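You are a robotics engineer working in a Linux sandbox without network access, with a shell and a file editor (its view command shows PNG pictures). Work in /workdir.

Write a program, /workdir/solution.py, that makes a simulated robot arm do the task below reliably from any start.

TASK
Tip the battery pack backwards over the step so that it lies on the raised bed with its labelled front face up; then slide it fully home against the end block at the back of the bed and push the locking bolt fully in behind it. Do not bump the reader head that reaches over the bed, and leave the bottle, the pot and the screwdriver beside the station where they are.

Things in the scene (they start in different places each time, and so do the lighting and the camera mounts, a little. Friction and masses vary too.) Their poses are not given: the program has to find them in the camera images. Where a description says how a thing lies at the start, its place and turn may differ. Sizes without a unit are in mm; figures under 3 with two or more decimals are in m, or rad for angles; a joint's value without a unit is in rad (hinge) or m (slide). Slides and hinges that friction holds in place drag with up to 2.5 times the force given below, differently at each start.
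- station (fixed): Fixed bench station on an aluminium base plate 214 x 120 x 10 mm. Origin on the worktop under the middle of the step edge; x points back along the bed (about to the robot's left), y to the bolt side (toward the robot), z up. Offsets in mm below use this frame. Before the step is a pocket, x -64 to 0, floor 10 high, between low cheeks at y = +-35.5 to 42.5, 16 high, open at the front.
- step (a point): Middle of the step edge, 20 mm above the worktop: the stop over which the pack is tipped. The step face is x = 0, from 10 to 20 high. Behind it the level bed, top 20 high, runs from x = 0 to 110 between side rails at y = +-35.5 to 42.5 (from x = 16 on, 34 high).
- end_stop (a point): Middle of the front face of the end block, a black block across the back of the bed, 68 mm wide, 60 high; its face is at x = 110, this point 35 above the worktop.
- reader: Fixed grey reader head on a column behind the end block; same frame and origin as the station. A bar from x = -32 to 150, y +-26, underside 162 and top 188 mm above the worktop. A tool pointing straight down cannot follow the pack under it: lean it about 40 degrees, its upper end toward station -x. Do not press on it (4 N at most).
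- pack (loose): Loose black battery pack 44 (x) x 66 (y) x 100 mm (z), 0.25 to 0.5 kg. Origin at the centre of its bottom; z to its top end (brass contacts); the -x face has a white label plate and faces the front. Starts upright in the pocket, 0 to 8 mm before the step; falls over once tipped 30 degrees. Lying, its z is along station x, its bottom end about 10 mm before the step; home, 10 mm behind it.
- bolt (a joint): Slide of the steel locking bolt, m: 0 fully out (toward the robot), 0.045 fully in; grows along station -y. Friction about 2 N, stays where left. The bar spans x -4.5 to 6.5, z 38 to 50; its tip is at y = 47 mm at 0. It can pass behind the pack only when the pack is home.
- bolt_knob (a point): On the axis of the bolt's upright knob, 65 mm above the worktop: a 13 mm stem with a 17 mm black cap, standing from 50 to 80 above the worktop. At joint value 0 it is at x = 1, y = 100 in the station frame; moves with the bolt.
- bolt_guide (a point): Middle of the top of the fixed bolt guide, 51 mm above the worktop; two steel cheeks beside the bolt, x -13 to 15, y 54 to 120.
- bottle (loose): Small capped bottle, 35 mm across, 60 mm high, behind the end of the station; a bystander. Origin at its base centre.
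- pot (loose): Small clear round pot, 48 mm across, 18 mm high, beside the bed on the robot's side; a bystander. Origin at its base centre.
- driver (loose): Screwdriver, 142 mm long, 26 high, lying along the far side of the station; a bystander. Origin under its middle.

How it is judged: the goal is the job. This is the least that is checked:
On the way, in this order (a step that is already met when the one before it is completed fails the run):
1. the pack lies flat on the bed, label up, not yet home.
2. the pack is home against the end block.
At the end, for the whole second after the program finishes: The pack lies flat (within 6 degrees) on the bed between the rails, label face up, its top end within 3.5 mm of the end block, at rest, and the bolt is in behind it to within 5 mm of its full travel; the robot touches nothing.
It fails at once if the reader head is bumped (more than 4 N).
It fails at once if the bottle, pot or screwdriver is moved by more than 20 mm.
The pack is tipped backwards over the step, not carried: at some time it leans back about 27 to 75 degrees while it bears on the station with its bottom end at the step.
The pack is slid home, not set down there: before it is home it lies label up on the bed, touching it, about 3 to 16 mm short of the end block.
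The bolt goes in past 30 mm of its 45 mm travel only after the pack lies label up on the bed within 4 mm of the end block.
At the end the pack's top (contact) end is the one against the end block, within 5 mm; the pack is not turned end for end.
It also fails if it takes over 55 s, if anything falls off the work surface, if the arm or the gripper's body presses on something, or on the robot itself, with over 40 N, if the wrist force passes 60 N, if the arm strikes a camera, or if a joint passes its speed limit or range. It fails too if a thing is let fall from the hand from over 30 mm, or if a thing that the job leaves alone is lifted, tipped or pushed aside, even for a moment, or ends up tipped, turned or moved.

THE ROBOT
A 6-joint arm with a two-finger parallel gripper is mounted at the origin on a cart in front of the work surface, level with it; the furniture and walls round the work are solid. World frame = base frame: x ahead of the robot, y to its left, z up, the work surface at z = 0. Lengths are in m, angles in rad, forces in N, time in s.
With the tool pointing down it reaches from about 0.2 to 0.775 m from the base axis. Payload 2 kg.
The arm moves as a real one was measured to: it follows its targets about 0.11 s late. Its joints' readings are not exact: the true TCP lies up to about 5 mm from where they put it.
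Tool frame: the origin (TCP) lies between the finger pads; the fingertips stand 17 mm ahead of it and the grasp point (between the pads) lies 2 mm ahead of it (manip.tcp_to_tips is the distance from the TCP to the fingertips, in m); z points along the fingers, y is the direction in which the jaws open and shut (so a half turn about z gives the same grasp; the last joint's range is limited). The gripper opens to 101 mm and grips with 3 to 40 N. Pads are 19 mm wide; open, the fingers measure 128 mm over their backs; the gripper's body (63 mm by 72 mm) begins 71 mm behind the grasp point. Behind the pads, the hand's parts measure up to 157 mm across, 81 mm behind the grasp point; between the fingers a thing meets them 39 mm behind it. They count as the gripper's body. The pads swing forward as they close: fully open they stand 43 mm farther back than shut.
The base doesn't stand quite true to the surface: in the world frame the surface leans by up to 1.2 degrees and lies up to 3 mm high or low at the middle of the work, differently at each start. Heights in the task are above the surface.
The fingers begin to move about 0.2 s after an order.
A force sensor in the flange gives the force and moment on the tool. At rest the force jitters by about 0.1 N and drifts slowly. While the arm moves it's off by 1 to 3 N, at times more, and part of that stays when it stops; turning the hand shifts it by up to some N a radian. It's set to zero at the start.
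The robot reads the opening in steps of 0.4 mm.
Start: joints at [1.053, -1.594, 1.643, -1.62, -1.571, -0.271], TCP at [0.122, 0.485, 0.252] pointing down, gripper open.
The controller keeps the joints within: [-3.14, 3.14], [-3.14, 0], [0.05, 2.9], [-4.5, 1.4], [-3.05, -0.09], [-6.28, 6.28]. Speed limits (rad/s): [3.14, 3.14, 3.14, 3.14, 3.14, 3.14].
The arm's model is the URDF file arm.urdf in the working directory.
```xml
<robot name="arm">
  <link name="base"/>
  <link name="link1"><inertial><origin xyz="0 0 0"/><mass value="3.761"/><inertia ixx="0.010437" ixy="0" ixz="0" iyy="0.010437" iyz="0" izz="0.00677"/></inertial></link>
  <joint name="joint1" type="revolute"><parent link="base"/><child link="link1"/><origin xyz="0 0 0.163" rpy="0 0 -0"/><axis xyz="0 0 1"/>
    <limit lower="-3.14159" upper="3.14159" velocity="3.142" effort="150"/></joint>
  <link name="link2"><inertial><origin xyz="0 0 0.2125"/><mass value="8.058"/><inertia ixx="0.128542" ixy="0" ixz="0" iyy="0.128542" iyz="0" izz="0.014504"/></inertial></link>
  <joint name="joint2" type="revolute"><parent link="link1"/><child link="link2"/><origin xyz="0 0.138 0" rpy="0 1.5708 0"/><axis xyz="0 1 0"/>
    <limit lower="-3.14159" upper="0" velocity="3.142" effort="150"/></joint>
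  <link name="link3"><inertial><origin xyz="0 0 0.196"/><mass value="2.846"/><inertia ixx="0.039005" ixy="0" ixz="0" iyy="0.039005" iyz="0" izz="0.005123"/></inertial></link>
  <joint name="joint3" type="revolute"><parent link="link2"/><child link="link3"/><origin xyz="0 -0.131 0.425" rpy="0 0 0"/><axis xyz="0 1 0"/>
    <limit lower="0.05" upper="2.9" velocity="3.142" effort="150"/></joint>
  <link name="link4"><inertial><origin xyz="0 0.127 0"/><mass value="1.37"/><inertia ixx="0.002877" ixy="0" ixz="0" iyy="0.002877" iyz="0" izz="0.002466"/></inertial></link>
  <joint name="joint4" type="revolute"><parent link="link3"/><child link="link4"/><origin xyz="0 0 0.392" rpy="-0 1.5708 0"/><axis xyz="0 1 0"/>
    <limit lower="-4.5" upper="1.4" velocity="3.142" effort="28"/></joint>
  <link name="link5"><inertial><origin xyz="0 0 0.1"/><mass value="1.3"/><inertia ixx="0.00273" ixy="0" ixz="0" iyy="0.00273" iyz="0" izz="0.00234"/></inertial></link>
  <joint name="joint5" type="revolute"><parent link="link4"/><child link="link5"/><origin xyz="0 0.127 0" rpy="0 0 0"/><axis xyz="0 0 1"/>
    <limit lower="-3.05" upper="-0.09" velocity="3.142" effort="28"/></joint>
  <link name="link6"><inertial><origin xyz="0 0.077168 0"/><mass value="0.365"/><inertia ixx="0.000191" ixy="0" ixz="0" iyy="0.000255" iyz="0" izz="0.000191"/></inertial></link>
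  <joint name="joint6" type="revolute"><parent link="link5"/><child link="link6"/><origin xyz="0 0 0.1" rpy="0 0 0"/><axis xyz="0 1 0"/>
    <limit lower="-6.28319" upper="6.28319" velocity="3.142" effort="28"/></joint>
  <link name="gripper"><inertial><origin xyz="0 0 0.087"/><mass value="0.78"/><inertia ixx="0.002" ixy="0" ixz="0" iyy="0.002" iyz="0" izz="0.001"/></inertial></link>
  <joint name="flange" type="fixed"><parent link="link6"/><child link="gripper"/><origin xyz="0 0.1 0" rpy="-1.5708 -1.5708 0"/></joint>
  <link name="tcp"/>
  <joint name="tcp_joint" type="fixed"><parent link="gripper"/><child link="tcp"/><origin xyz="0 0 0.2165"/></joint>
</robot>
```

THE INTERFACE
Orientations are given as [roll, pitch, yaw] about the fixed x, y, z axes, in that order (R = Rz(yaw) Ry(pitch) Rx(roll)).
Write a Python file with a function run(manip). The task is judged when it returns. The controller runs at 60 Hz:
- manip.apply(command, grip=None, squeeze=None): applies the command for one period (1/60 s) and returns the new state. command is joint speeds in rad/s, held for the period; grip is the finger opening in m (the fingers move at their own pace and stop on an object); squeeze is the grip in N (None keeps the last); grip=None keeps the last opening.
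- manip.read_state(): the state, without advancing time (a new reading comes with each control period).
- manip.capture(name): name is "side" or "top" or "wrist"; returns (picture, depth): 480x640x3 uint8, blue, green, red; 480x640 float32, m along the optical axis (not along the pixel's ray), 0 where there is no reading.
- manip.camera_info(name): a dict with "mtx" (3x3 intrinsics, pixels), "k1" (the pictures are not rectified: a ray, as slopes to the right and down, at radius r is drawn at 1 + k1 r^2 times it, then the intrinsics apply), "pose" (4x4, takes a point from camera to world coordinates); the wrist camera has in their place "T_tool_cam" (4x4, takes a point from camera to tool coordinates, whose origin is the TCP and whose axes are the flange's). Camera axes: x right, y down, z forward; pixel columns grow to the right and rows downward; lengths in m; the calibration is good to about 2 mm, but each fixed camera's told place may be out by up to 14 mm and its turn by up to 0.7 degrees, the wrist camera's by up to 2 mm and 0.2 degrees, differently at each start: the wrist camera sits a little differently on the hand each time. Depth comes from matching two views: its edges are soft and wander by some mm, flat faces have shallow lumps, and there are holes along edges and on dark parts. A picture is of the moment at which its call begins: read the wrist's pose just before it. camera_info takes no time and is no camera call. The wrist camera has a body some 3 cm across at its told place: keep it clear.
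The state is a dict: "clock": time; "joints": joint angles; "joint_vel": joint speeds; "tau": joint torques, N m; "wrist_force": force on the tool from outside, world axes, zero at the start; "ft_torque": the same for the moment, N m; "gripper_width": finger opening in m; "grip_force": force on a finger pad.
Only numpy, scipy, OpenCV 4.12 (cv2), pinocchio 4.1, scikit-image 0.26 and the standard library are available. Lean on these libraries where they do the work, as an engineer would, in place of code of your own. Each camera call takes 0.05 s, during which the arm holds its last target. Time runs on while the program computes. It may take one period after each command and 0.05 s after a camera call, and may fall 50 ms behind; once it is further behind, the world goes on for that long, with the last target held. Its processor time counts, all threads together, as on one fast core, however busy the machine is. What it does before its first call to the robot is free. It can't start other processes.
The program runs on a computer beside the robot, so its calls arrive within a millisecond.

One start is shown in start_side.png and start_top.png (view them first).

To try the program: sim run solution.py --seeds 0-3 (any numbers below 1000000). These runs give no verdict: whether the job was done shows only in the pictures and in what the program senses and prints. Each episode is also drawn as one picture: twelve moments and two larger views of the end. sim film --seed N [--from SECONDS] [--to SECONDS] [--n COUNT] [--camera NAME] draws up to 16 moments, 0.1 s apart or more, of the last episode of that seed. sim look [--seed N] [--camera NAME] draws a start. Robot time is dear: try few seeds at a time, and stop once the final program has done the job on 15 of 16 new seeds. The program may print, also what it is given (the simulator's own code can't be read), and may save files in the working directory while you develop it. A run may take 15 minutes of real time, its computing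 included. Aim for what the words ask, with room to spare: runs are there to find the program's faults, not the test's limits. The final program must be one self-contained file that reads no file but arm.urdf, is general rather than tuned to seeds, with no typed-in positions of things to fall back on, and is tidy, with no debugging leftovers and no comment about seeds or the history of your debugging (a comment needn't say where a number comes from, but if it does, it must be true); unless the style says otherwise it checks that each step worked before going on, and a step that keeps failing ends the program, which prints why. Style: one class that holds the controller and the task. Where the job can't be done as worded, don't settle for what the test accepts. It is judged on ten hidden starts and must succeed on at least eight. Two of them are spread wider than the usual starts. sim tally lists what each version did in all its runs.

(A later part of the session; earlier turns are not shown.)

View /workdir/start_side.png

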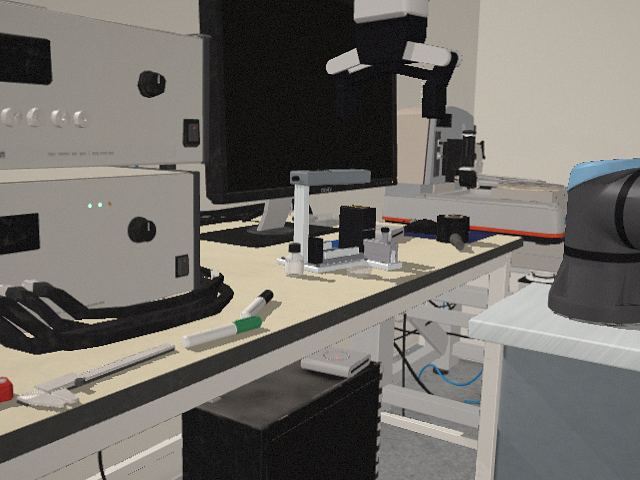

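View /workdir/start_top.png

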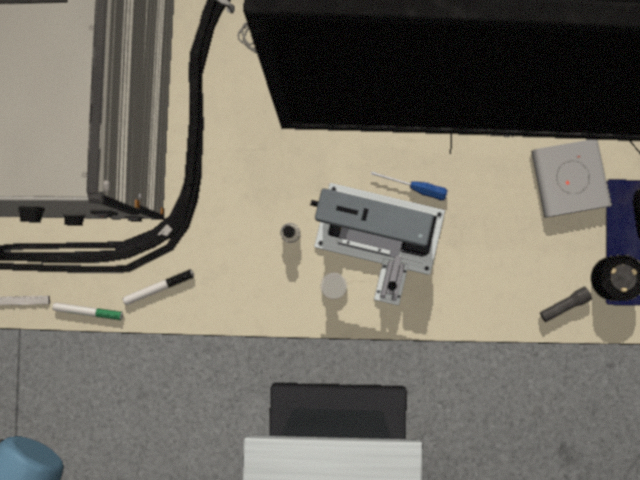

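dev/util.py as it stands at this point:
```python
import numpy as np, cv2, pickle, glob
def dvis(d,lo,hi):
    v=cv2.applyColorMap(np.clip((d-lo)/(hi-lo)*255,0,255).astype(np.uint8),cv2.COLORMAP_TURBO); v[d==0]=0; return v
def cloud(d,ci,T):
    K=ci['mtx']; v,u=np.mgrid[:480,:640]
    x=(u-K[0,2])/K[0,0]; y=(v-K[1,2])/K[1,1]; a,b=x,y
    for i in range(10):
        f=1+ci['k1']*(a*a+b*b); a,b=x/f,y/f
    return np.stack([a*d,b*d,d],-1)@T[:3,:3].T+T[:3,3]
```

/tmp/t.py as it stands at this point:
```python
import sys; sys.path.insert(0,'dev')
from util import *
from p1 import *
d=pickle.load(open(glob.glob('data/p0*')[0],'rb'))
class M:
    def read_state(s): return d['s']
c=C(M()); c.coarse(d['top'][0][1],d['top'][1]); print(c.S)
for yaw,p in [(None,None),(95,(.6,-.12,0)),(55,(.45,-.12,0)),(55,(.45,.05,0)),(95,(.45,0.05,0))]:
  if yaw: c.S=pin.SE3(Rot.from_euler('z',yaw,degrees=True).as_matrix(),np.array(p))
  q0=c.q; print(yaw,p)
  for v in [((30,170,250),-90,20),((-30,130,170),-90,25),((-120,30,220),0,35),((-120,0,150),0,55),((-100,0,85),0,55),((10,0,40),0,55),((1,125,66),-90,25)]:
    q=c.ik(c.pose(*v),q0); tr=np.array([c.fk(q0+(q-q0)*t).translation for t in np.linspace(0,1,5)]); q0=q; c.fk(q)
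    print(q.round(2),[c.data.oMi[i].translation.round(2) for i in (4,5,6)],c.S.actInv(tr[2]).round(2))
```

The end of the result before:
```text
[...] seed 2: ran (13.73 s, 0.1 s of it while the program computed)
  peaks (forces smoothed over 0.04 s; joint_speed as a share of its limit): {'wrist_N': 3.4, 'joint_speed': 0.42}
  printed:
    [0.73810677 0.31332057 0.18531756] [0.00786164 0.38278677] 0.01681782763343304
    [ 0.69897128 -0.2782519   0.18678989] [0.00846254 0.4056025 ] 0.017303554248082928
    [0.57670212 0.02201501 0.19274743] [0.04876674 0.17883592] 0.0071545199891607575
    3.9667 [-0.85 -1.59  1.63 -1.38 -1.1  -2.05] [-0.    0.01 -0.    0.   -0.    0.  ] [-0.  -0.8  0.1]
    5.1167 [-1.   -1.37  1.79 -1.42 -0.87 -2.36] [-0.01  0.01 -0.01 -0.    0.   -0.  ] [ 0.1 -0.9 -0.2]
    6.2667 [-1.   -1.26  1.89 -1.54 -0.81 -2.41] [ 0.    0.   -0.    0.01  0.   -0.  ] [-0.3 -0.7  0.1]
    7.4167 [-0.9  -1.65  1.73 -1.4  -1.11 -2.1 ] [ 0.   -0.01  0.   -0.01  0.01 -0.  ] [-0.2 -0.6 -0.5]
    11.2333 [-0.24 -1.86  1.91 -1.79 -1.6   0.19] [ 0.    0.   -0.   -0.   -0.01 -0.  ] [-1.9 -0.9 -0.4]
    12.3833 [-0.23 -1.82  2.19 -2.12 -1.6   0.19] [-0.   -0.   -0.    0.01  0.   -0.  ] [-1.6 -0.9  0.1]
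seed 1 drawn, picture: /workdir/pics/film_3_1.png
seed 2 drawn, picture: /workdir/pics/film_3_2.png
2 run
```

```bash
cd /workdir; python3 -c "
import sys; sys.path.insert(0,'dev')
from util import *
d=pickle.load(open(sorted(glob.glob('data/p1*'))[0],'rb'))
rows=[]
for T,(i,z),ci in d['v']:
    P=cloud(z,ci,T@ci['T_tool_cam']); h=P[...,2].copy(); h[z==0]=0
    rows.append(cv2.hconcat([i,dvis(h,-.02,.22)]))
cv2.imwrite('/tmp/z.png',cv2.vconcat(rows[:3]));cv2.imwrite('/tmp/z2.png',cv2.vconcat(rows[3:]))
"
```

View /tmp/z.png

View /tmp/z2.png

View /workdir/pics/film_3_1.png

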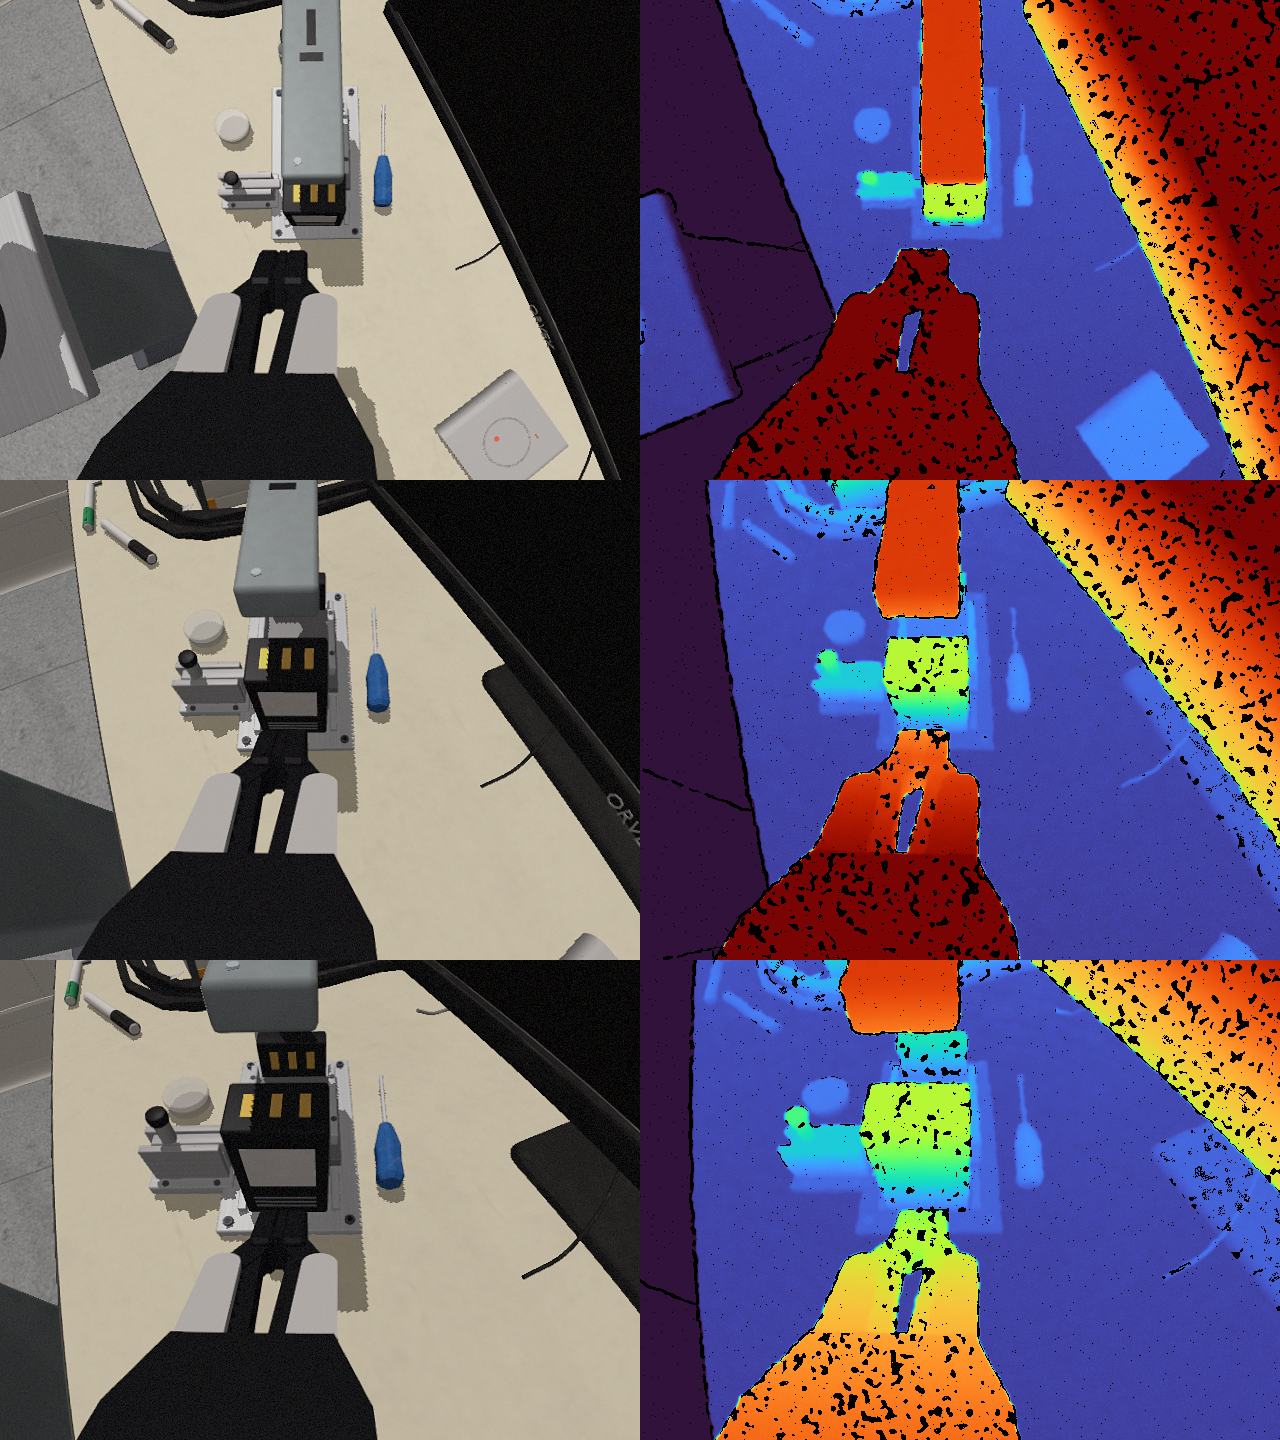

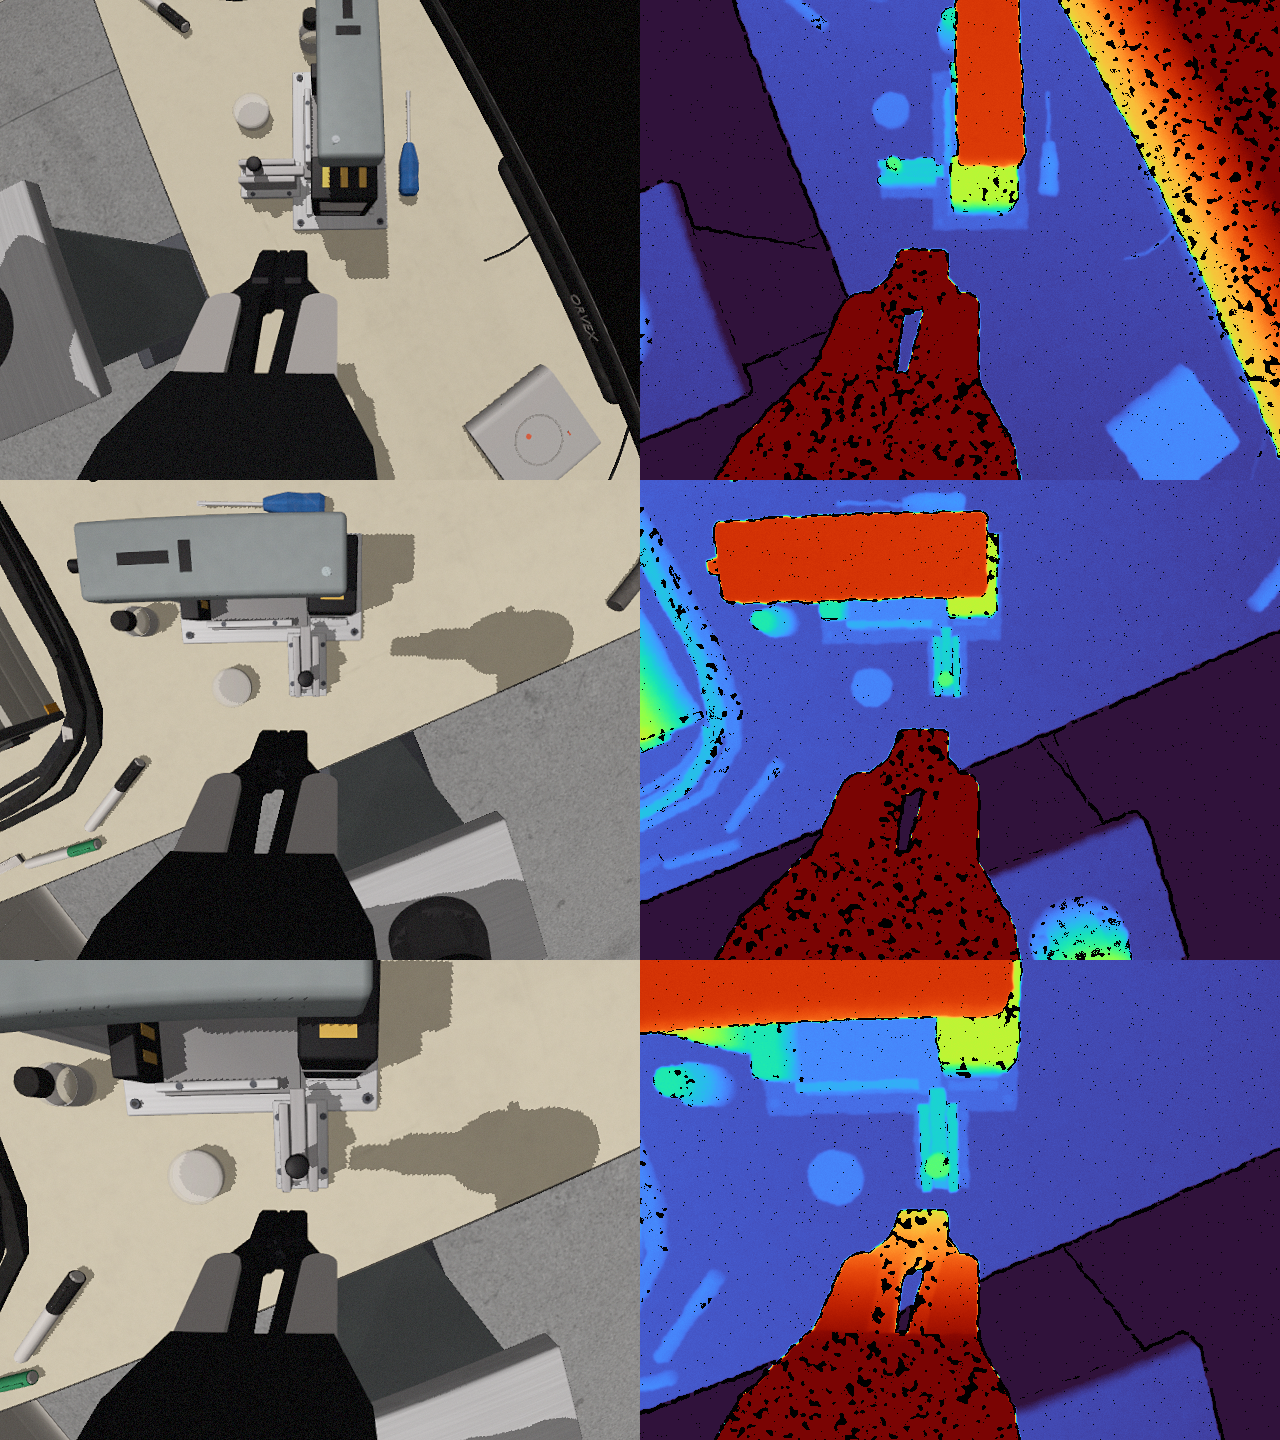

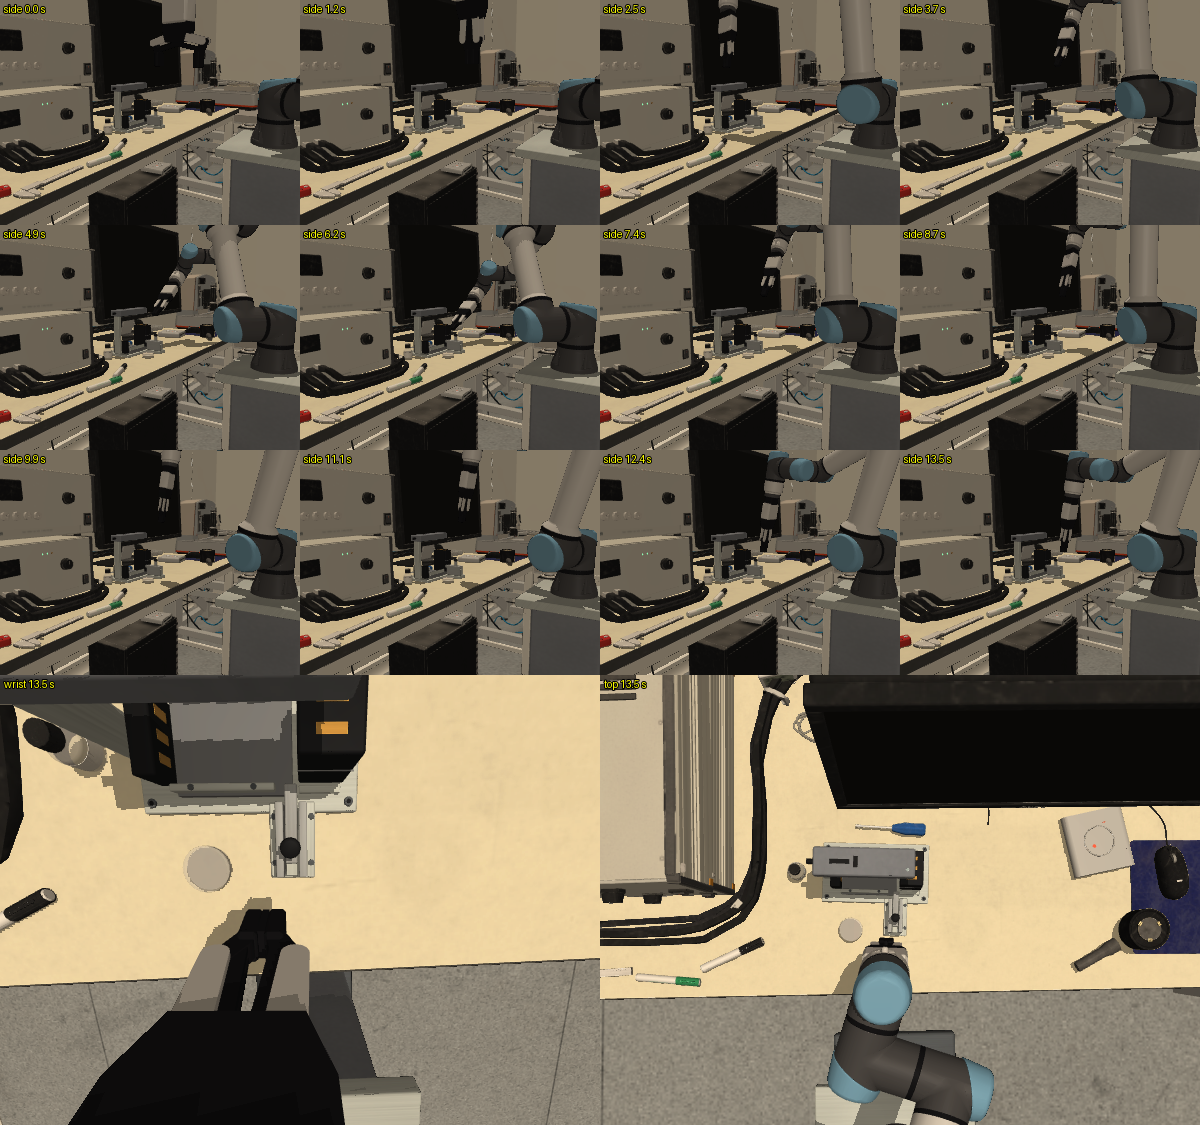

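```bash
cd /workdir; cat > /tmp/t.py <<'E'
import sys; sys.path.insert(0,'dev')
from util import *
np.set_printoptions(precision=1,suppress=True,linewidth=200)
ims=[]
for f in sorted(glob.glob('data/p1*')):
  d=pickle.load(open(f,'rb')); print(f)
  S=d['S']; row=[]
  for k,(T,(im,z),ci) in enumerate(d['v'][4:5]+d['v']):
    P=cloud(z,ci,np.linalg.inv(S)@T@ci['T_tool_cam'])[z>0]*1e3; col=im[z>0]
    g=P[(abs(P[:,2])<25)&(abs(P[:,0])<200)&(abs(P[:,1])<130)]
    A=np.c_[g[:,:2],np.ones(len(g))]; w=np.array([0,0,np.median(g[:,2])])
    for t in (6,4,3,2,2):
        m=abs(A@w-g[:,2])<t; w=np.linalg.lstsq(A[m],g[m,2],rcond=None)[0]
    top=P[(abs(P[:,2]-188)<10)&(abs(P[:,0]-59)<130)&(abs(P[:,1])<65)]
    zt=np.median(top[:,2]); top=top[abs(top[:,2]-zt)<4]
    if k==0:
        n=np.r_[-w[:2],1]; n/=np.linalg.norm(n)
        c,sz,a=cv2.minAreaRect(top[top[:,0]<140,:2].astype('f4')); a=np.radians((a+45)%90-45)
        x=np.array([np.cos(a),np.sin(a),0]); x-=n*(x@n); x/=np.linalg.norm(x); R=np.c_[x,np.cross(n,x),n]
        t=top@R; o=np.array([np.percentile(t[:,0],.5)+31,np.percentile(t[:,1],[1,99]).mean(),w[2]])
        D=np.eye(4); D[:3,:3]=R; D[:3,3]=R@o*1e-3; S=S@D; print(o,np.degrees(a)); continue
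    kn=P[(abs(P[:,0])<20)&(abs(P[:,1]-100)<25)&(P[:,2]>72)&(P[:,2]<88)]
    pk=P[(abs(P[:,0]+25)<40)&(abs(P[:,1])<45)&(abs(P[:,2]-110)<4)]
    pf=P[(abs(P[:,0]+48)<15)&(abs(P[:,1])<25)&(abs(P[:,2]-85)<15)]
    print(k,'plane',np.degrees(w[:2]).round(2),round(w[2],1),'top',round(zt,1),np.percentile(top[:,0],[.5,99.5]),np.percentile(top[:,1],[1,99]),'knob',kn.mean(0),len(kn),'pack',np.percentile(pk[:,0],[1,99]),np.percentile(pk[:,1],[1,99]),np.median(pf[:,0]) if len(pf) else 0)
    o=np.argsort(P[:,2]); P=P[o]; col=col[o]; m=(P[:,2]<200)&(P[:,2]>5)
    I=np.full((500,520,3),80,np.uint8); u=((P[m,0]+90)*2).astype(int); v=((150-P[m,1])*2).astype(int); ok=(u>=0)&(u<519)&(v>=0)&(v<499)
    cc=dvis(P[m,2][None],0,200)[0]
    for a in (0,1):
      for b in (0,1): I[v[ok]+a,u[ok]+b]=cc[ok]
    for x0,x1,y0,y1 in [(-32,150,-26,26),(-13,15,54,120),(-7.5,9.5,91.5,108.5),(-44,0,-33,33)]:
        cv2.rectangle(I,(int((x0+90)*2),int((150-y0)*2)),(int((x1+90)*2),int((150-y1)*2)),(255,255,255))
    row.append(I)
cv2.imwrite('/tmp/z.png',cv2.vconcat([cv2.hconcat(row[:3]),cv2.hconcat(row[3:])]))
E
python3 /tmp/t.py
```

View /tmp/z.png

```text
data/p1_1799214482466.pkl
[-2.3 10.1  0.5] 0.618401050567627
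1 plane [-0.1  0. ] -1.9 top 186.0 [-34.4 125.6] [-28.   19.4] knob [-4.  93.1 77. ] 141 pack [-50.3 -22.4] [-34.2  25.9] -51.60007134415391
2 plane [-0.2  0.1] -2.9 top 185.0 [-34.7  79.6] [-28.2  19.3] knob [-4.2 90.5 76. ] 196 pack [-49.7  -9.5] [-34.3  26.6] -50.4688456268793
3 plane [-0.2  0.1] -2.9 top 184.5 [-35.  -13.2] [-29.1  19.3] knob [-4.5 90.7 76. ] 282 pack [-49.4  -9.7] [-34.8  26.3] -50.02844132683967
4 plane [-0.1  0. ] -2.0 top 185.9 [-34.7  98.1] [-27.6  19.7] knob [-4.2 91.3 77. ] 117 pack [-50.2 -14.1] [-33.9  26.7] -51.88010890058821
5 plane [-0.  0.] -0.0 top 188.0 [-31.  144.7] [-24.4  24.4] knob [-0.7 95.5 78.8] 153 pack [-47.3  -6.7] [-27.5  32.8] -50.11632099845646
6 plane [0. 0.] 0.1 top 187.7 [-31.5  91.2] [ 9.6 25.4] knob [-0.7 95.  79. ] 421 pack [-47.8  -5.9] [-13.6  32.8] -51.68479519618878
data/p1_1799214483516.pkl
[-12.8  -5.8   1.7] 0.8406410217285156
1 plane [-0.3  0. ] -1.2 top 186.3 [-36.5 133.5] [-25.6  21.8] knob [-5.7 90.2 77.6] 161 pack [-55.3 -25.4] [-32.1  28.2] -55.9136323311468
2 plane [-0.3  0. ] -2.1 top 185.4 [-36.6  86.1] [-25.9  21.8] knob [-6.5 89.3 76.5] 213 pack [-54.5 -13.7] [-33.3  28.2] -55.15813319477621
3 plane [-0.3 -0. ] -2.3 top 185.0 [-37.2 -10.8] [-25.8  21.9] knob [-6.2 88.6 76.2] 334 pack [-54.2 -13.5] [-33.   28.4] -54.62408641328799
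4 plane [-0.3  0.1] -1.4 top 186.1 [-35.9 106.1] [-25.1  22.9] knob [-5.3 89.4 77.3] 144 pack [-54.3 -14.8] [-32.   29.1] -55.51486571636958
5 plane [-0.  0.] 0.0 top 187.6 [-31.  144.3] [-24.5  24.2] knob [ 0.  90.8 78.3] 181 pack [-49.6  -9.7] [-30.3  31.1] -51.8733072345857
6 plane [-0.  0.] -0.2 top 179.9 [ 76.9 105.4] [23.6 25.3] knob [-0.2 91.  78.7] 476 pack [-49.3  -8.5] [ 2.  31.8] -54.60061419705372
```

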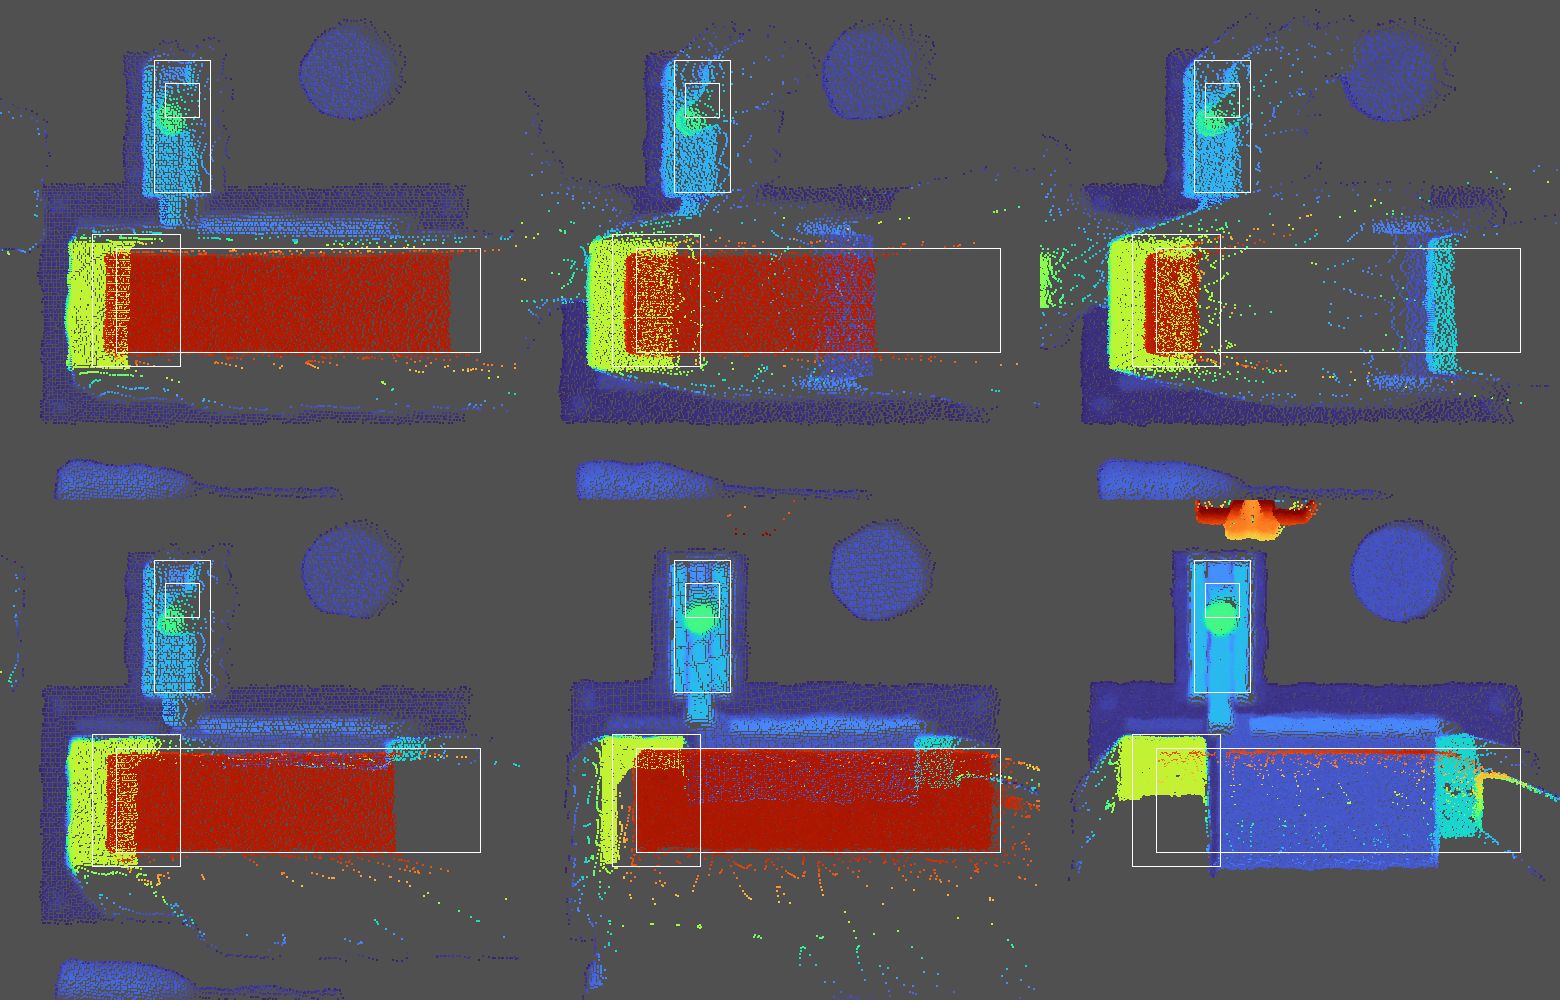

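```bash
cd /workdir; cat > solution.py <<'E'
"""Tip the battery pack onto the bed, slide it home and lock it with the bolt.

All pushing is done with the shut fingertips. The station is found by its reader
head, first in the top camera and then in the wrist camera. Lengths are in mm and,
unless they are said to be otherwise, in the station frame.
"""
from collections import deque

import cv2
import numpy as np
import pinocchio as pin
from scipy import ndimage
from scipy.spatial.transform import Rotation

MM = 1e-3
DT = 1 / 60
TIME_LIMIT = 53.0

# Station, pack and hand.
READER_TOP = 188.0
READER_MID_X = 59.0
READER_SIZE = np.array([182.0, 52.0])
STEP_TOP = 20.0
PACK_THICKNESS = 44.0
PACK_STANDING_TOP = 110.0
PACK_LYING_TOP = STEP_TOP + PACK_THICKNESS
PACK_HOME_X = 10.0
KNOB_X = 1.0
KNOB_IN_Y = 55.0
KNOB_TOP = 80.0
KNOB_RADIUS = 7.0
PAD_HALF_WIDTH = 9.5

# Hand attitudes: (heading of the push, lean of the hand away from it), degrees.
BED_SURVEY = (0.0, 40.0)
ALONG_BED = (0.0, 52.0)
ALONG_BOLT = (-90.0, 15.0)

# Places of the fingertips' leading edge.
BED_SURVEY_SPOT = (-65.0, 0.0, 255.0)
BED_ENTRY_SPOT = (-110.0, 0.0, 200.0)
PACK_VIEW_SPOT = (-85.0, 0.0, 90.0)
BOLT_SURVEY_SPOT = (20.0, 120.0, 245.0)
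KNOB_VIEW_SPOT = (1.0, 125.0, 135.0)
SEAT_HEIGHT = 38.0
TIP_HEIGHT = 85.0
SLIDE_HEIGHT = 46.0
BOLT_HEIGHT = 66.0

# Speeds (mm/s, rad/s) and forces (N).
TRAVEL_SPEED = 220.0
TURN_SPEED = 0.9
PUSH_SPEED = 30.0
CREEP_SPEED = 5.0
MAX_JOINT_SPEED = 2.5
STOP_FORCE = 12.0
COLLISION_FORCE = 25.0


class StepFailed(Exception):
    """A step did not work and the job cannot go on."""


class PackLoader:
    """Arm controller, perception and task sequence."""

    def __init__(self, manip):
        self.manip = manip
        self.model = pin.buildModelFromUrdf("arm.urdf")
        self.data = self.model.createData()
        self.tcp = self.model.getFrameId("tcp")
        self.edge_in_tool = np.array([PAD_HALF_WIDTH * MM, 0.0, manip.tcp_to_tips])
        self.rays = {name: self.pixel_rays(manip.camera_info(name)) for name in ("top", "wrist")}
        self.state = manip.read_state()
        self.target = np.array(self.state["joints"])
        self.forces = deque([self.state["wrist_force"]], maxlen=3)
        self.station = pin.SE3.Identity()

    # ------------------------------------------------------------ kinematics

    def tool_pose(self, joints):
        pin.framesForwardKinematics(self.model, self.data, joints)
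        return self.data.oMf[self.tcp].copy()

    def solve_joints(self, pose):
        """Joint angles for a world pose of the tool, near the present target."""
        joints = self.target.copy()
        for _ in range(60):
            error = pin.log6(self.tool_pose(joints).actInv(pose)).vector
            if np.linalg.norm(error) < 1e-6:
                if np.all(joints > self.model.lowerPositionLimit) and np.all(
                        joints < self.model.upperPositionLimit):
                    return joints
                break
            jacobian = pin.computeFrameJacobian(self.model, self.data, joints, self.tcp)
            change = np.linalg.solve(jacobian, error)
            joints += change * min(1.0, 0.3 / np.abs(change).max())
        raise StepFailed("a pose is out of the arm's reach")

    def hand_pose(self, spot, attitude):
        """World pose of the tool that puts the fingertips' leading edge on a spot."""
        heading, lean = attitude
        turn = Rotation.from_euler("ZYX", [heading, -lean, 180], degrees=True).as_matrix()
        return self.station * pin.SE3(turn, np.asarray(spot) * MM - turn @ self.edge_in_tool)

    def edge_spot(self, joints):
        """Where the fingertips' leading edge is at these joint angles."""
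        return self.station.actInv(self.tool_pose(joints).act(self.edge_in_tool)) / MM

    # ---------------------------------------------------------------- motion

    def command(self, joints):
        """Move the joint target toward these angles for one period, fingers shut."""
        if self.state["clock"] > TIME_LIMIT:
            raise StepFailed("time is up")
        speed = (joints - self.target) / DT
        speed /= max(1.0, np.abs(speed).max() / MAX_JOINT_SPEED)
        self.state = self.manip.apply(speed, grip=0.0, squeeze=40.0)
        self.target = self.target + speed * DT
        self.forces.append(self.state["wrist_force"])

    def force(self):
        return np.mean(self.forces, axis=0)

    def settle(self, seconds=0.3):
        for _ in range(round(seconds / DT)):
            self.command(self.target)

    def follow(self, joints_at, seconds):
        """Run a free-space path, given as joints over 0..1, with minimum jerk."""
        before = self.force()
        steps = round(max(seconds, 0.45) / DT)
        for t in np.arange(1, steps + 1) / steps:
            self.command(joints_at(t ** 3 * (10 - 15 * t + 6 * t * t)))
            if np.linalg.norm(self.force() - before) > COLLISION_FORCE:
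                raise StepFailed("the hand met something on a free move")

    def swing_to(self, pose):
        """Move in a straight line in joint space."""
        start, change = self.target, self.solve_joints(pose) - self.target
        self.follow(lambda s: start + s * change, np.abs(change).max() / TURN_SPEED)

    def move_to(self, spot, attitude):
        """Move the hand in a straight line, turning it evenly on the way."""
        start, goal = self.tool_pose(self.target), self.hand_pose(spot, attitude)
        shift = goal.translation - start.translation
        turn = pin.log3(start.rotation.T @ goal.rotation)

        def joints_at(s):
            return self.solve_joints(
                pin.SE3(start.rotation @ pin.exp3(s * turn), start.translation + s * shift))

        self.follow(joints_at, max(np.linalg.norm(shift) / MM / TRAVEL_SPEED,
                                   np.linalg.norm(turn) / TURN_SPEED))

    def push(self, attitude, length, creep_after=np.inf):
        """Push level along the hand's heading until resisted, or for `length`.

        Returns whether the push was stopped by force, and where the fingertips' edge
        came to. The hand is then drawn back a little so that it bears on nothing.
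        """
        self.settle()
        heading = np.radians(attitude[0])
        direction = np.array([np.cos(heading), np.sin(heading), 0.0])
        start, before = self.edge_spot(self.target), self.force()
        travel, speed, stopped = 0.0, 0.0, False
        while travel < length and not stopped:
            wanted = PUSH_SPEED if travel < creep_after else CREEP_SPEED
            speed += np.clip(wanted - speed, -200 * DT, 200 * DT)
            travel += speed * DT
            self.command(self.solve_joints(self.hand_pose(start + travel * direction, attitude)))
            load = self.force() - before
            resistance = -load @ self.station.rotation @ direction
            stopped = resistance > STOP_FORCE or np.linalg.norm(load) > COLLISION_FORCE
        if not stopped:
            self.settle(0.2)
        reached = self.edge_spot(self.state["joints"])
        for share in np.linspace(0.0, 1.0, 12):
            self.command(self.solve_joints(
                self.hand_pose(reached - 4 * share * direction, attitude)))
        return stopped, reached

    # ------------------------------------------------------------ perception

    @staticmethod
    def pixel_rays(info):
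        """Each pixel's ray at unit depth, with the lens distortion taken out."""
        pixels = np.mgrid[:480, :640][::-1].reshape(2, -1).T.astype(np.float32)
        slopes = cv2.undistortPoints(pixels[:, None], np.asarray(info["mtx"]),
                                     np.array([info["k1"], 0.0, 0.0, 0.0]))
        return np.dstack([slopes.reshape(480, 640, 2), np.ones((480, 640))])

    def look(self, name="wrist"):
        """Take a picture; returns it in grey and its pixels' points (NaN in holes)."""
        info = self.manip.camera_info(name)
        if name == "wrist":
            self.settle()
            camera = self.tool_pose(self.state["joints"]).homogeneous @ info["T_tool_cam"]
        else:
            camera = info["pose"]
        picture, depth = self.manip.capture(name)
        camera = self.station.inverse().homogeneous @ camera
        points = self.rays[name] * np.where(depth > 0, depth, np.nan)[..., None]
        points = (points @ camera[:3, :3].T + camera[:3, 3]) / MM
        return cv2.cvtColor(picture, cv2.COLOR_BGR2GRAY), points

    @staticmethod
    def inside(points, x, y, z):
        """Mask of the points within three (low, high) ranges."""
        low, high = np.array([x, y, z]).T
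        return np.all((points > low) & (points < high), axis=-1)

    @staticmethod
    def fit_plane(points):
        """Robust fit of a nearly level plane; returns its normal and height at x = y = 0."""
        design = np.c_[points[:, :2], np.ones(len(points))]
        plane = np.array([0.0, 0.0, np.median(points[:, 2])])
        for band in (8.0, 4.0, 2.5, 1.5, 1.5):
            near = np.abs(design @ plane - points[:, 2]) < band
            plane = np.linalg.lstsq(design[near], points[near, 2], rcond=None)[0]
        normal = np.array([-plane[0], -plane[1], 1.0])
        return normal / np.linalg.norm(normal), plane[2]

    @staticmethod
    def fit_reader(points, band, forward, tolerance):
        """Pose of the station in the points' frame, from the reader's top face, or None.

        Of the two ways the bar can point, the one nearer to `forward` is taken.
        """
        level = np.abs(points[..., 2] - READER_TOP) < band
        labels, _ = ndimage.label(ndimage.binary_opening(level, iterations=2))
        best = None
        for label in np.flatnonzero(np.bincount(labels.ravel())[1:] > 800) + 1:
            face = points[labels == label]
            face = face[np.abs(face[:, 2] - np.median(face[:, 2])) < max(band / 3, 3.0)]
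            corners = cv2.boxPoints(cv2.minAreaRect(face[:, :2].astype(np.float32)))
            sides = sorted(np.diff(corners[:3], axis=0), key=np.linalg.norm, reverse=True)
            misfit = np.abs(np.linalg.norm(sides, axis=1) - READER_SIZE).max()
            if misfit < tolerance:
                tolerance = misfit
                axis = sides[0] * np.sign(sides[0] @ forward) / np.linalg.norm(sides[0])
                origin = corners.mean(axis=0) - READER_MID_X * axis
                best = pin.SE3(pin.rpy.rpyToMatrix(0.0, 0.0, float(np.arctan2(axis[1], axis[0]))),
                               np.append(origin, 0.0) * MM)
        return best

    def find_station(self):
        """Rough station pose from the top camera; the bed runs to the robot's left."""
        for _ in range(4):
            _, points = self.look("top")
            found = self.fit_reader(points, band=30.0, forward=(0.0, 1.0), tolerance=25.0)
            if found is not None:
                self.station = found
                return
        raise StepFailed("the top camera does not show the reader head")

    def survey(self, spot, attitude):
        """Refine the station pose from the worktop and the reader in the wrist camera.

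        The arm's and the camera's errors depend on how the hand is turned, so this is
        done for each heading that the hand works in.
        """
        for attempt in range(3):
            if attempt:
                self.move_to(np.add(spot, (0.0, 0.0, 25.0 * attempt)), attitude)
            _, points = self.look()
            worktop = points[self.inside(points, (-200, 200), (-130, 130), (-30, 30))][::4]
            if len(worktop) < 1000:
                continue
            normal, height = self.fit_plane(worktop)
            turn = Rotation.align_vectors([normal], [[0.0, 0.0, 1.0]])[0].as_matrix()
            levelled = (points - (0.0, 0.0, height)) @ turn
            found = self.fit_reader(levelled, band=8.0, forward=(1.0, 0.0), tolerance=10.0)
            if found is not None:
                self.station *= pin.SE3(turn, np.array([0.0, 0.0, height * MM])) * found
                return
        raise StepFailed("the wrist camera does not show the reader head")

    def inspect_pack(self):
        """Look at the pack from the front.

        Returns its posture ("standing", "lying" or "askew"), the x of the face that is
        toward the hand, and the y of its middle. Lying means flat and label up.
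        """
        self.move_to(PACK_VIEW_SPOT, ALONG_BED)
        grey, points = self.look()

        def middle(top):
            return np.percentile(top[:, 1], [2, 98]).mean()

        top = points[self.inside(points, (-50, -5), (-45, 45),
                                 (PACK_STANDING_TOP - 4, PACK_STANDING_TOP + 4))]
        face = points[self.inside(points, (-65, -30), (-25, 25), (70, 100))]
        if len(top) > 600 and len(face) > 100:
            return "standing", np.median(face[:, 0]), middle(top)

        on_top = self.inside(points, (15, 75), (-40, 40),
                             (PACK_LYING_TOP - 8, PACK_LYING_TOP + 16))
        top = points[on_top]
        face = points[self.inside(points, (-35, 20), (-25, 25), (32, 56))]
        if len(top) > 600 and len(face) > 100:
            normal, _ = self.fit_plane(top)
            flat = (normal[2] > np.cos(np.radians(4))
                    and abs(np.median(top[:, 2]) - PACK_LYING_TOP) < 4)
            casing, label = np.percentile(grey[on_top], [5, 80])
            if flat and label > 1.5 * casing + 10:
                return "lying", np.median(face[:, 0]), middle(top)
        return "askew", np.nan, np.nan

    def inspect_knob(self):
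        """Look at the bolt from above; returns the x and y of its knob."""
        self.move_to(KNOB_VIEW_SPOT, ALONG_BOLT)
        for _ in range(3):
            _, points = self.look()
            cap = points[self.inside(points, (KNOB_X - 16, KNOB_X + 16), (40, 115),
                                     (KNOB_TOP - 5, KNOB_TOP + 5))][:, :2]
            if len(cap) > 60:
                cap = cap[np.linalg.norm(cap - np.median(cap, axis=0), axis=1) < 12]
            if len(cap) > 60:
                return np.percentile(cap, [5, 95], axis=0).mean(axis=0)
        raise StepFailed("the wrist camera does not show the bolt's knob")

    # ------------------------------------------------------------------ task

    def report(self, text):
        print(f"{self.state['clock']:5.1f} s  {text}")

    def go_to_bed(self):
        self.find_station()
        raised = self.tool_pose(self.target)
        raised.translation[2] += 50 * MM
        self.swing_to(raised)
        self.swing_to(self.hand_pose(BED_SURVEY_SPOT, BED_SURVEY))
        self.survey(BED_SURVEY_SPOT, BED_SURVEY)
        self.move_to(BED_ENTRY_SPOT, ALONG_BED)

    def seat_pack(self, face_x, middle_y):
        """Push the standing pack low down, so that it stands square against the step."""
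        start_x = face_x - 10
        self.move_to((start_x - 5, middle_y, SEAT_HEIGHT), ALONG_BED)
        length = -PACK_THICKNESS + 1.5 - (start_x - 5)
        self.push(ALONG_BED, length, creep_after=length - 6)

    def tip_pack(self):
        """Seat the pack and push it past its balance; returns its end's x and middle's y."""
        posture, face_x, middle_y = self.inspect_pack()
        for lean in np.radians([40.0, 50.0]):
            if posture != "standing":
                break
            self.report(f"pack stands {-PACK_THICKNESS - face_x:.1f} mm before the step")
            self.seat_pack(face_x, middle_y)
            start_x = face_x - 8
            end_x = ((TIP_HEIGHT - STEP_TOP) * np.sin(lean) - PACK_THICKNESS) / np.cos(lean)
            self.move_to((start_x, middle_y, TIP_HEIGHT), ALONG_BED)
            self.push(ALONG_BED, end_x - start_x)
            posture, face_x, middle_y = self.inspect_pack()
        if posture != "lying":
            raise StepFailed(f"the pack is {posture}, not flat on the bed with its label up")
        self.report(f"pack lies on the bed, {PACK_HOME_X - face_x:.1f} mm from home")
        return face_x, middle_y

    def slide_pack(self, end_x, middle_y):
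        """Push the pack's bottom end until the end block stops it."""
        for _ in range(3):
            start_x = end_x - 12
            self.move_to((start_x - 5, middle_y, SLIDE_HEIGHT), ALONG_BED)
            to_home = PACK_HOME_X - (start_x - 5)
            stopped, reached = self.push(ALONG_BED, to_home + 8, creep_after=to_home - 7)
            posture, end_x, middle_y = self.inspect_pack()
            self.report(f"slide ended at x = {reached[0]:.1f}, pack's end seen at {end_x:.1f}")
            if posture != "lying":
                raise StepFailed("the pack no longer lies flat on the bed")
            if stopped and end_x > PACK_HOME_X - 3:
                return
        raise StepFailed("the pack does not slide home")

    def go_to_bolt(self):
        self.move_to(np.add(BED_ENTRY_SPOT, (0.0, 30.0, 45.0)), ALONG_BED)
        self.move_to(BOLT_SURVEY_SPOT, ALONG_BOLT)
        self.survey(BOLT_SURVEY_SPOT, ALONG_BOLT)

    def push_bolt(self):
        """Push the knob until the bolt meets its stop, and end with the hand clear."""
        knob_x, knob_y = self.inspect_knob()
        self.report(f"bolt has {knob_y - KNOB_IN_Y:.1f} mm to go")
        for _ in range(3):
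            start_y = knob_y + KNOB_RADIUS + 12
            self.move_to((knob_x, start_y, KNOB_TOP + 20), ALONG_BOLT)
            self.move_to((knob_x, start_y, BOLT_HEIGHT), ALONG_BOLT)
            to_stop = start_y - (KNOB_IN_Y + KNOB_RADIUS)
            stopped, reached = self.push(ALONG_BOLT, to_stop + 8, creep_after=to_stop - 7)
            knob_x, knob_y = self.inspect_knob()
            self.report(f"push ended at y = {reached[1]:.1f}, knob seen at {knob_y:.1f}")
            if stopped and knob_y < KNOB_IN_Y + 3.5:
                return
        raise StepFailed("the bolt does not go fully in")

    def run(self):
        try:
            self.go_to_bed()
            self.slide_pack(*self.tip_pack())
            self.go_to_bolt()
            self.push_bolt()
        except StepFailed as failure:
            self.report(f"stopped: {failure}")
        else:
            self.report("done: the pack is home and the bolt is in")


def run(manip):
    PackLoader(manip).run()
E
cat > dev/tail.py <<'E'

import pickle,time
class Dbg(PackLoader):
    log=[]; views=[]
    def command(s,j):
        super().command(j); s.log.append(np.r_[s.state['clock'],s.edge_spot(s.target),s.edge_spot(s.state['joints']),s.station.rotation.T@s.state['wrist_force'],s.target,s.state['gripper_width']])
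    def look(s,name='wrist'):
        g,p=super().look(name); s.views.append((s.state['clock'],g,p.astype('f4'))); return g,p
def run(m):
    c=Dbg(m)
    try: c.run()
    finally:
        n='/workdir/data/r_%d.pkl'%(time.time()*1000); print(n,c.station.translation.round(3),np.degrees(pin.rpy.matrixToRpy(c.station.rotation)).round(1))
        pickle.dump((np.array(c.log),c.views),open(n,'wb'))
E
cat > /tmp/t.py <<'E'
import sys; sys.path[:0]=['dev','.']
from util import *
from solution import *
import time
for f in sorted(glob.glob('data/p1*')):
    d=pickle.load(open(f,'rb'))
    class M:
        tcp_to_tips=.017
        def camera_info(s,n): return d['top'][1] if n=='top' else d['v'][4][2]
        def capture(s,n): return d['top'][0] if n=='top' else d['v'][4][1]
        def read_state(s): return dict(joints=np.array([1.053,-1.594,1.643,-1.62,-1.571,-.271]),wrist_force=np.zeros(3),clock=0)
        def apply(s,v,**k): return dict(joints=c.target+v/60,wrist_force=np.zeros(3),clock=0)
    c=PackLoader(M()); t=time.time(); c.find_station(); print(time.time()-t,(pin.SE3(d['S']).inverse()*c.station))
    c.target=c.solve_joints(pin.SE3(d['v'][4][0])); t=time.time(); c.survey(0,0); print(time.time()-t,(pin.SE3(d['S']).inverse()*c.station))
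    print(c.hand_pose((0,0,0),ALONG_BED))
E
python3 /tmp/t.py
```

```text
0.034748077392578125   R =
  0.999559 -0.0296963          0
 0.0296963   0.999559          0
         0          0          1
  p =  0.00531595 -0.00150831           0

0.0331268310546875   R =
   0.999865  -0.0099758  -0.0130779
  0.0100011    0.999948  0.00186709
  0.0130586 -0.00199763    0.999913
  p = -0.00360845    0.010063 0.000449002

  R =
  0.245198   0.913216   0.325444
  0.553436   -0.40747   0.726414
  0.795982 0.00199763  -0.605317
  p =   0.533612 -0.0483176 0.00317757

0.0195467472076416   R =
   0.999997 -0.00248911           0
 0.00248911    0.999997           0
          0           0           1
  p =    0.001408 -0.00160396           0

0.03621959686279297   R =
   0.999793  -0.0202013  0.00227032
  0.0202305    0.999701  -0.0137019
-0.00199285    0.013745    0.999904
  p = -0.0136641 -0.0069092 0.00166868

  R =
0.0320174  0.999315 0.0185568
 0.616495 -0.034359  0.786609
 0.786708 -0.013745 -0.617172
  p =   0.570039 -0.0316058 0.00468688
```

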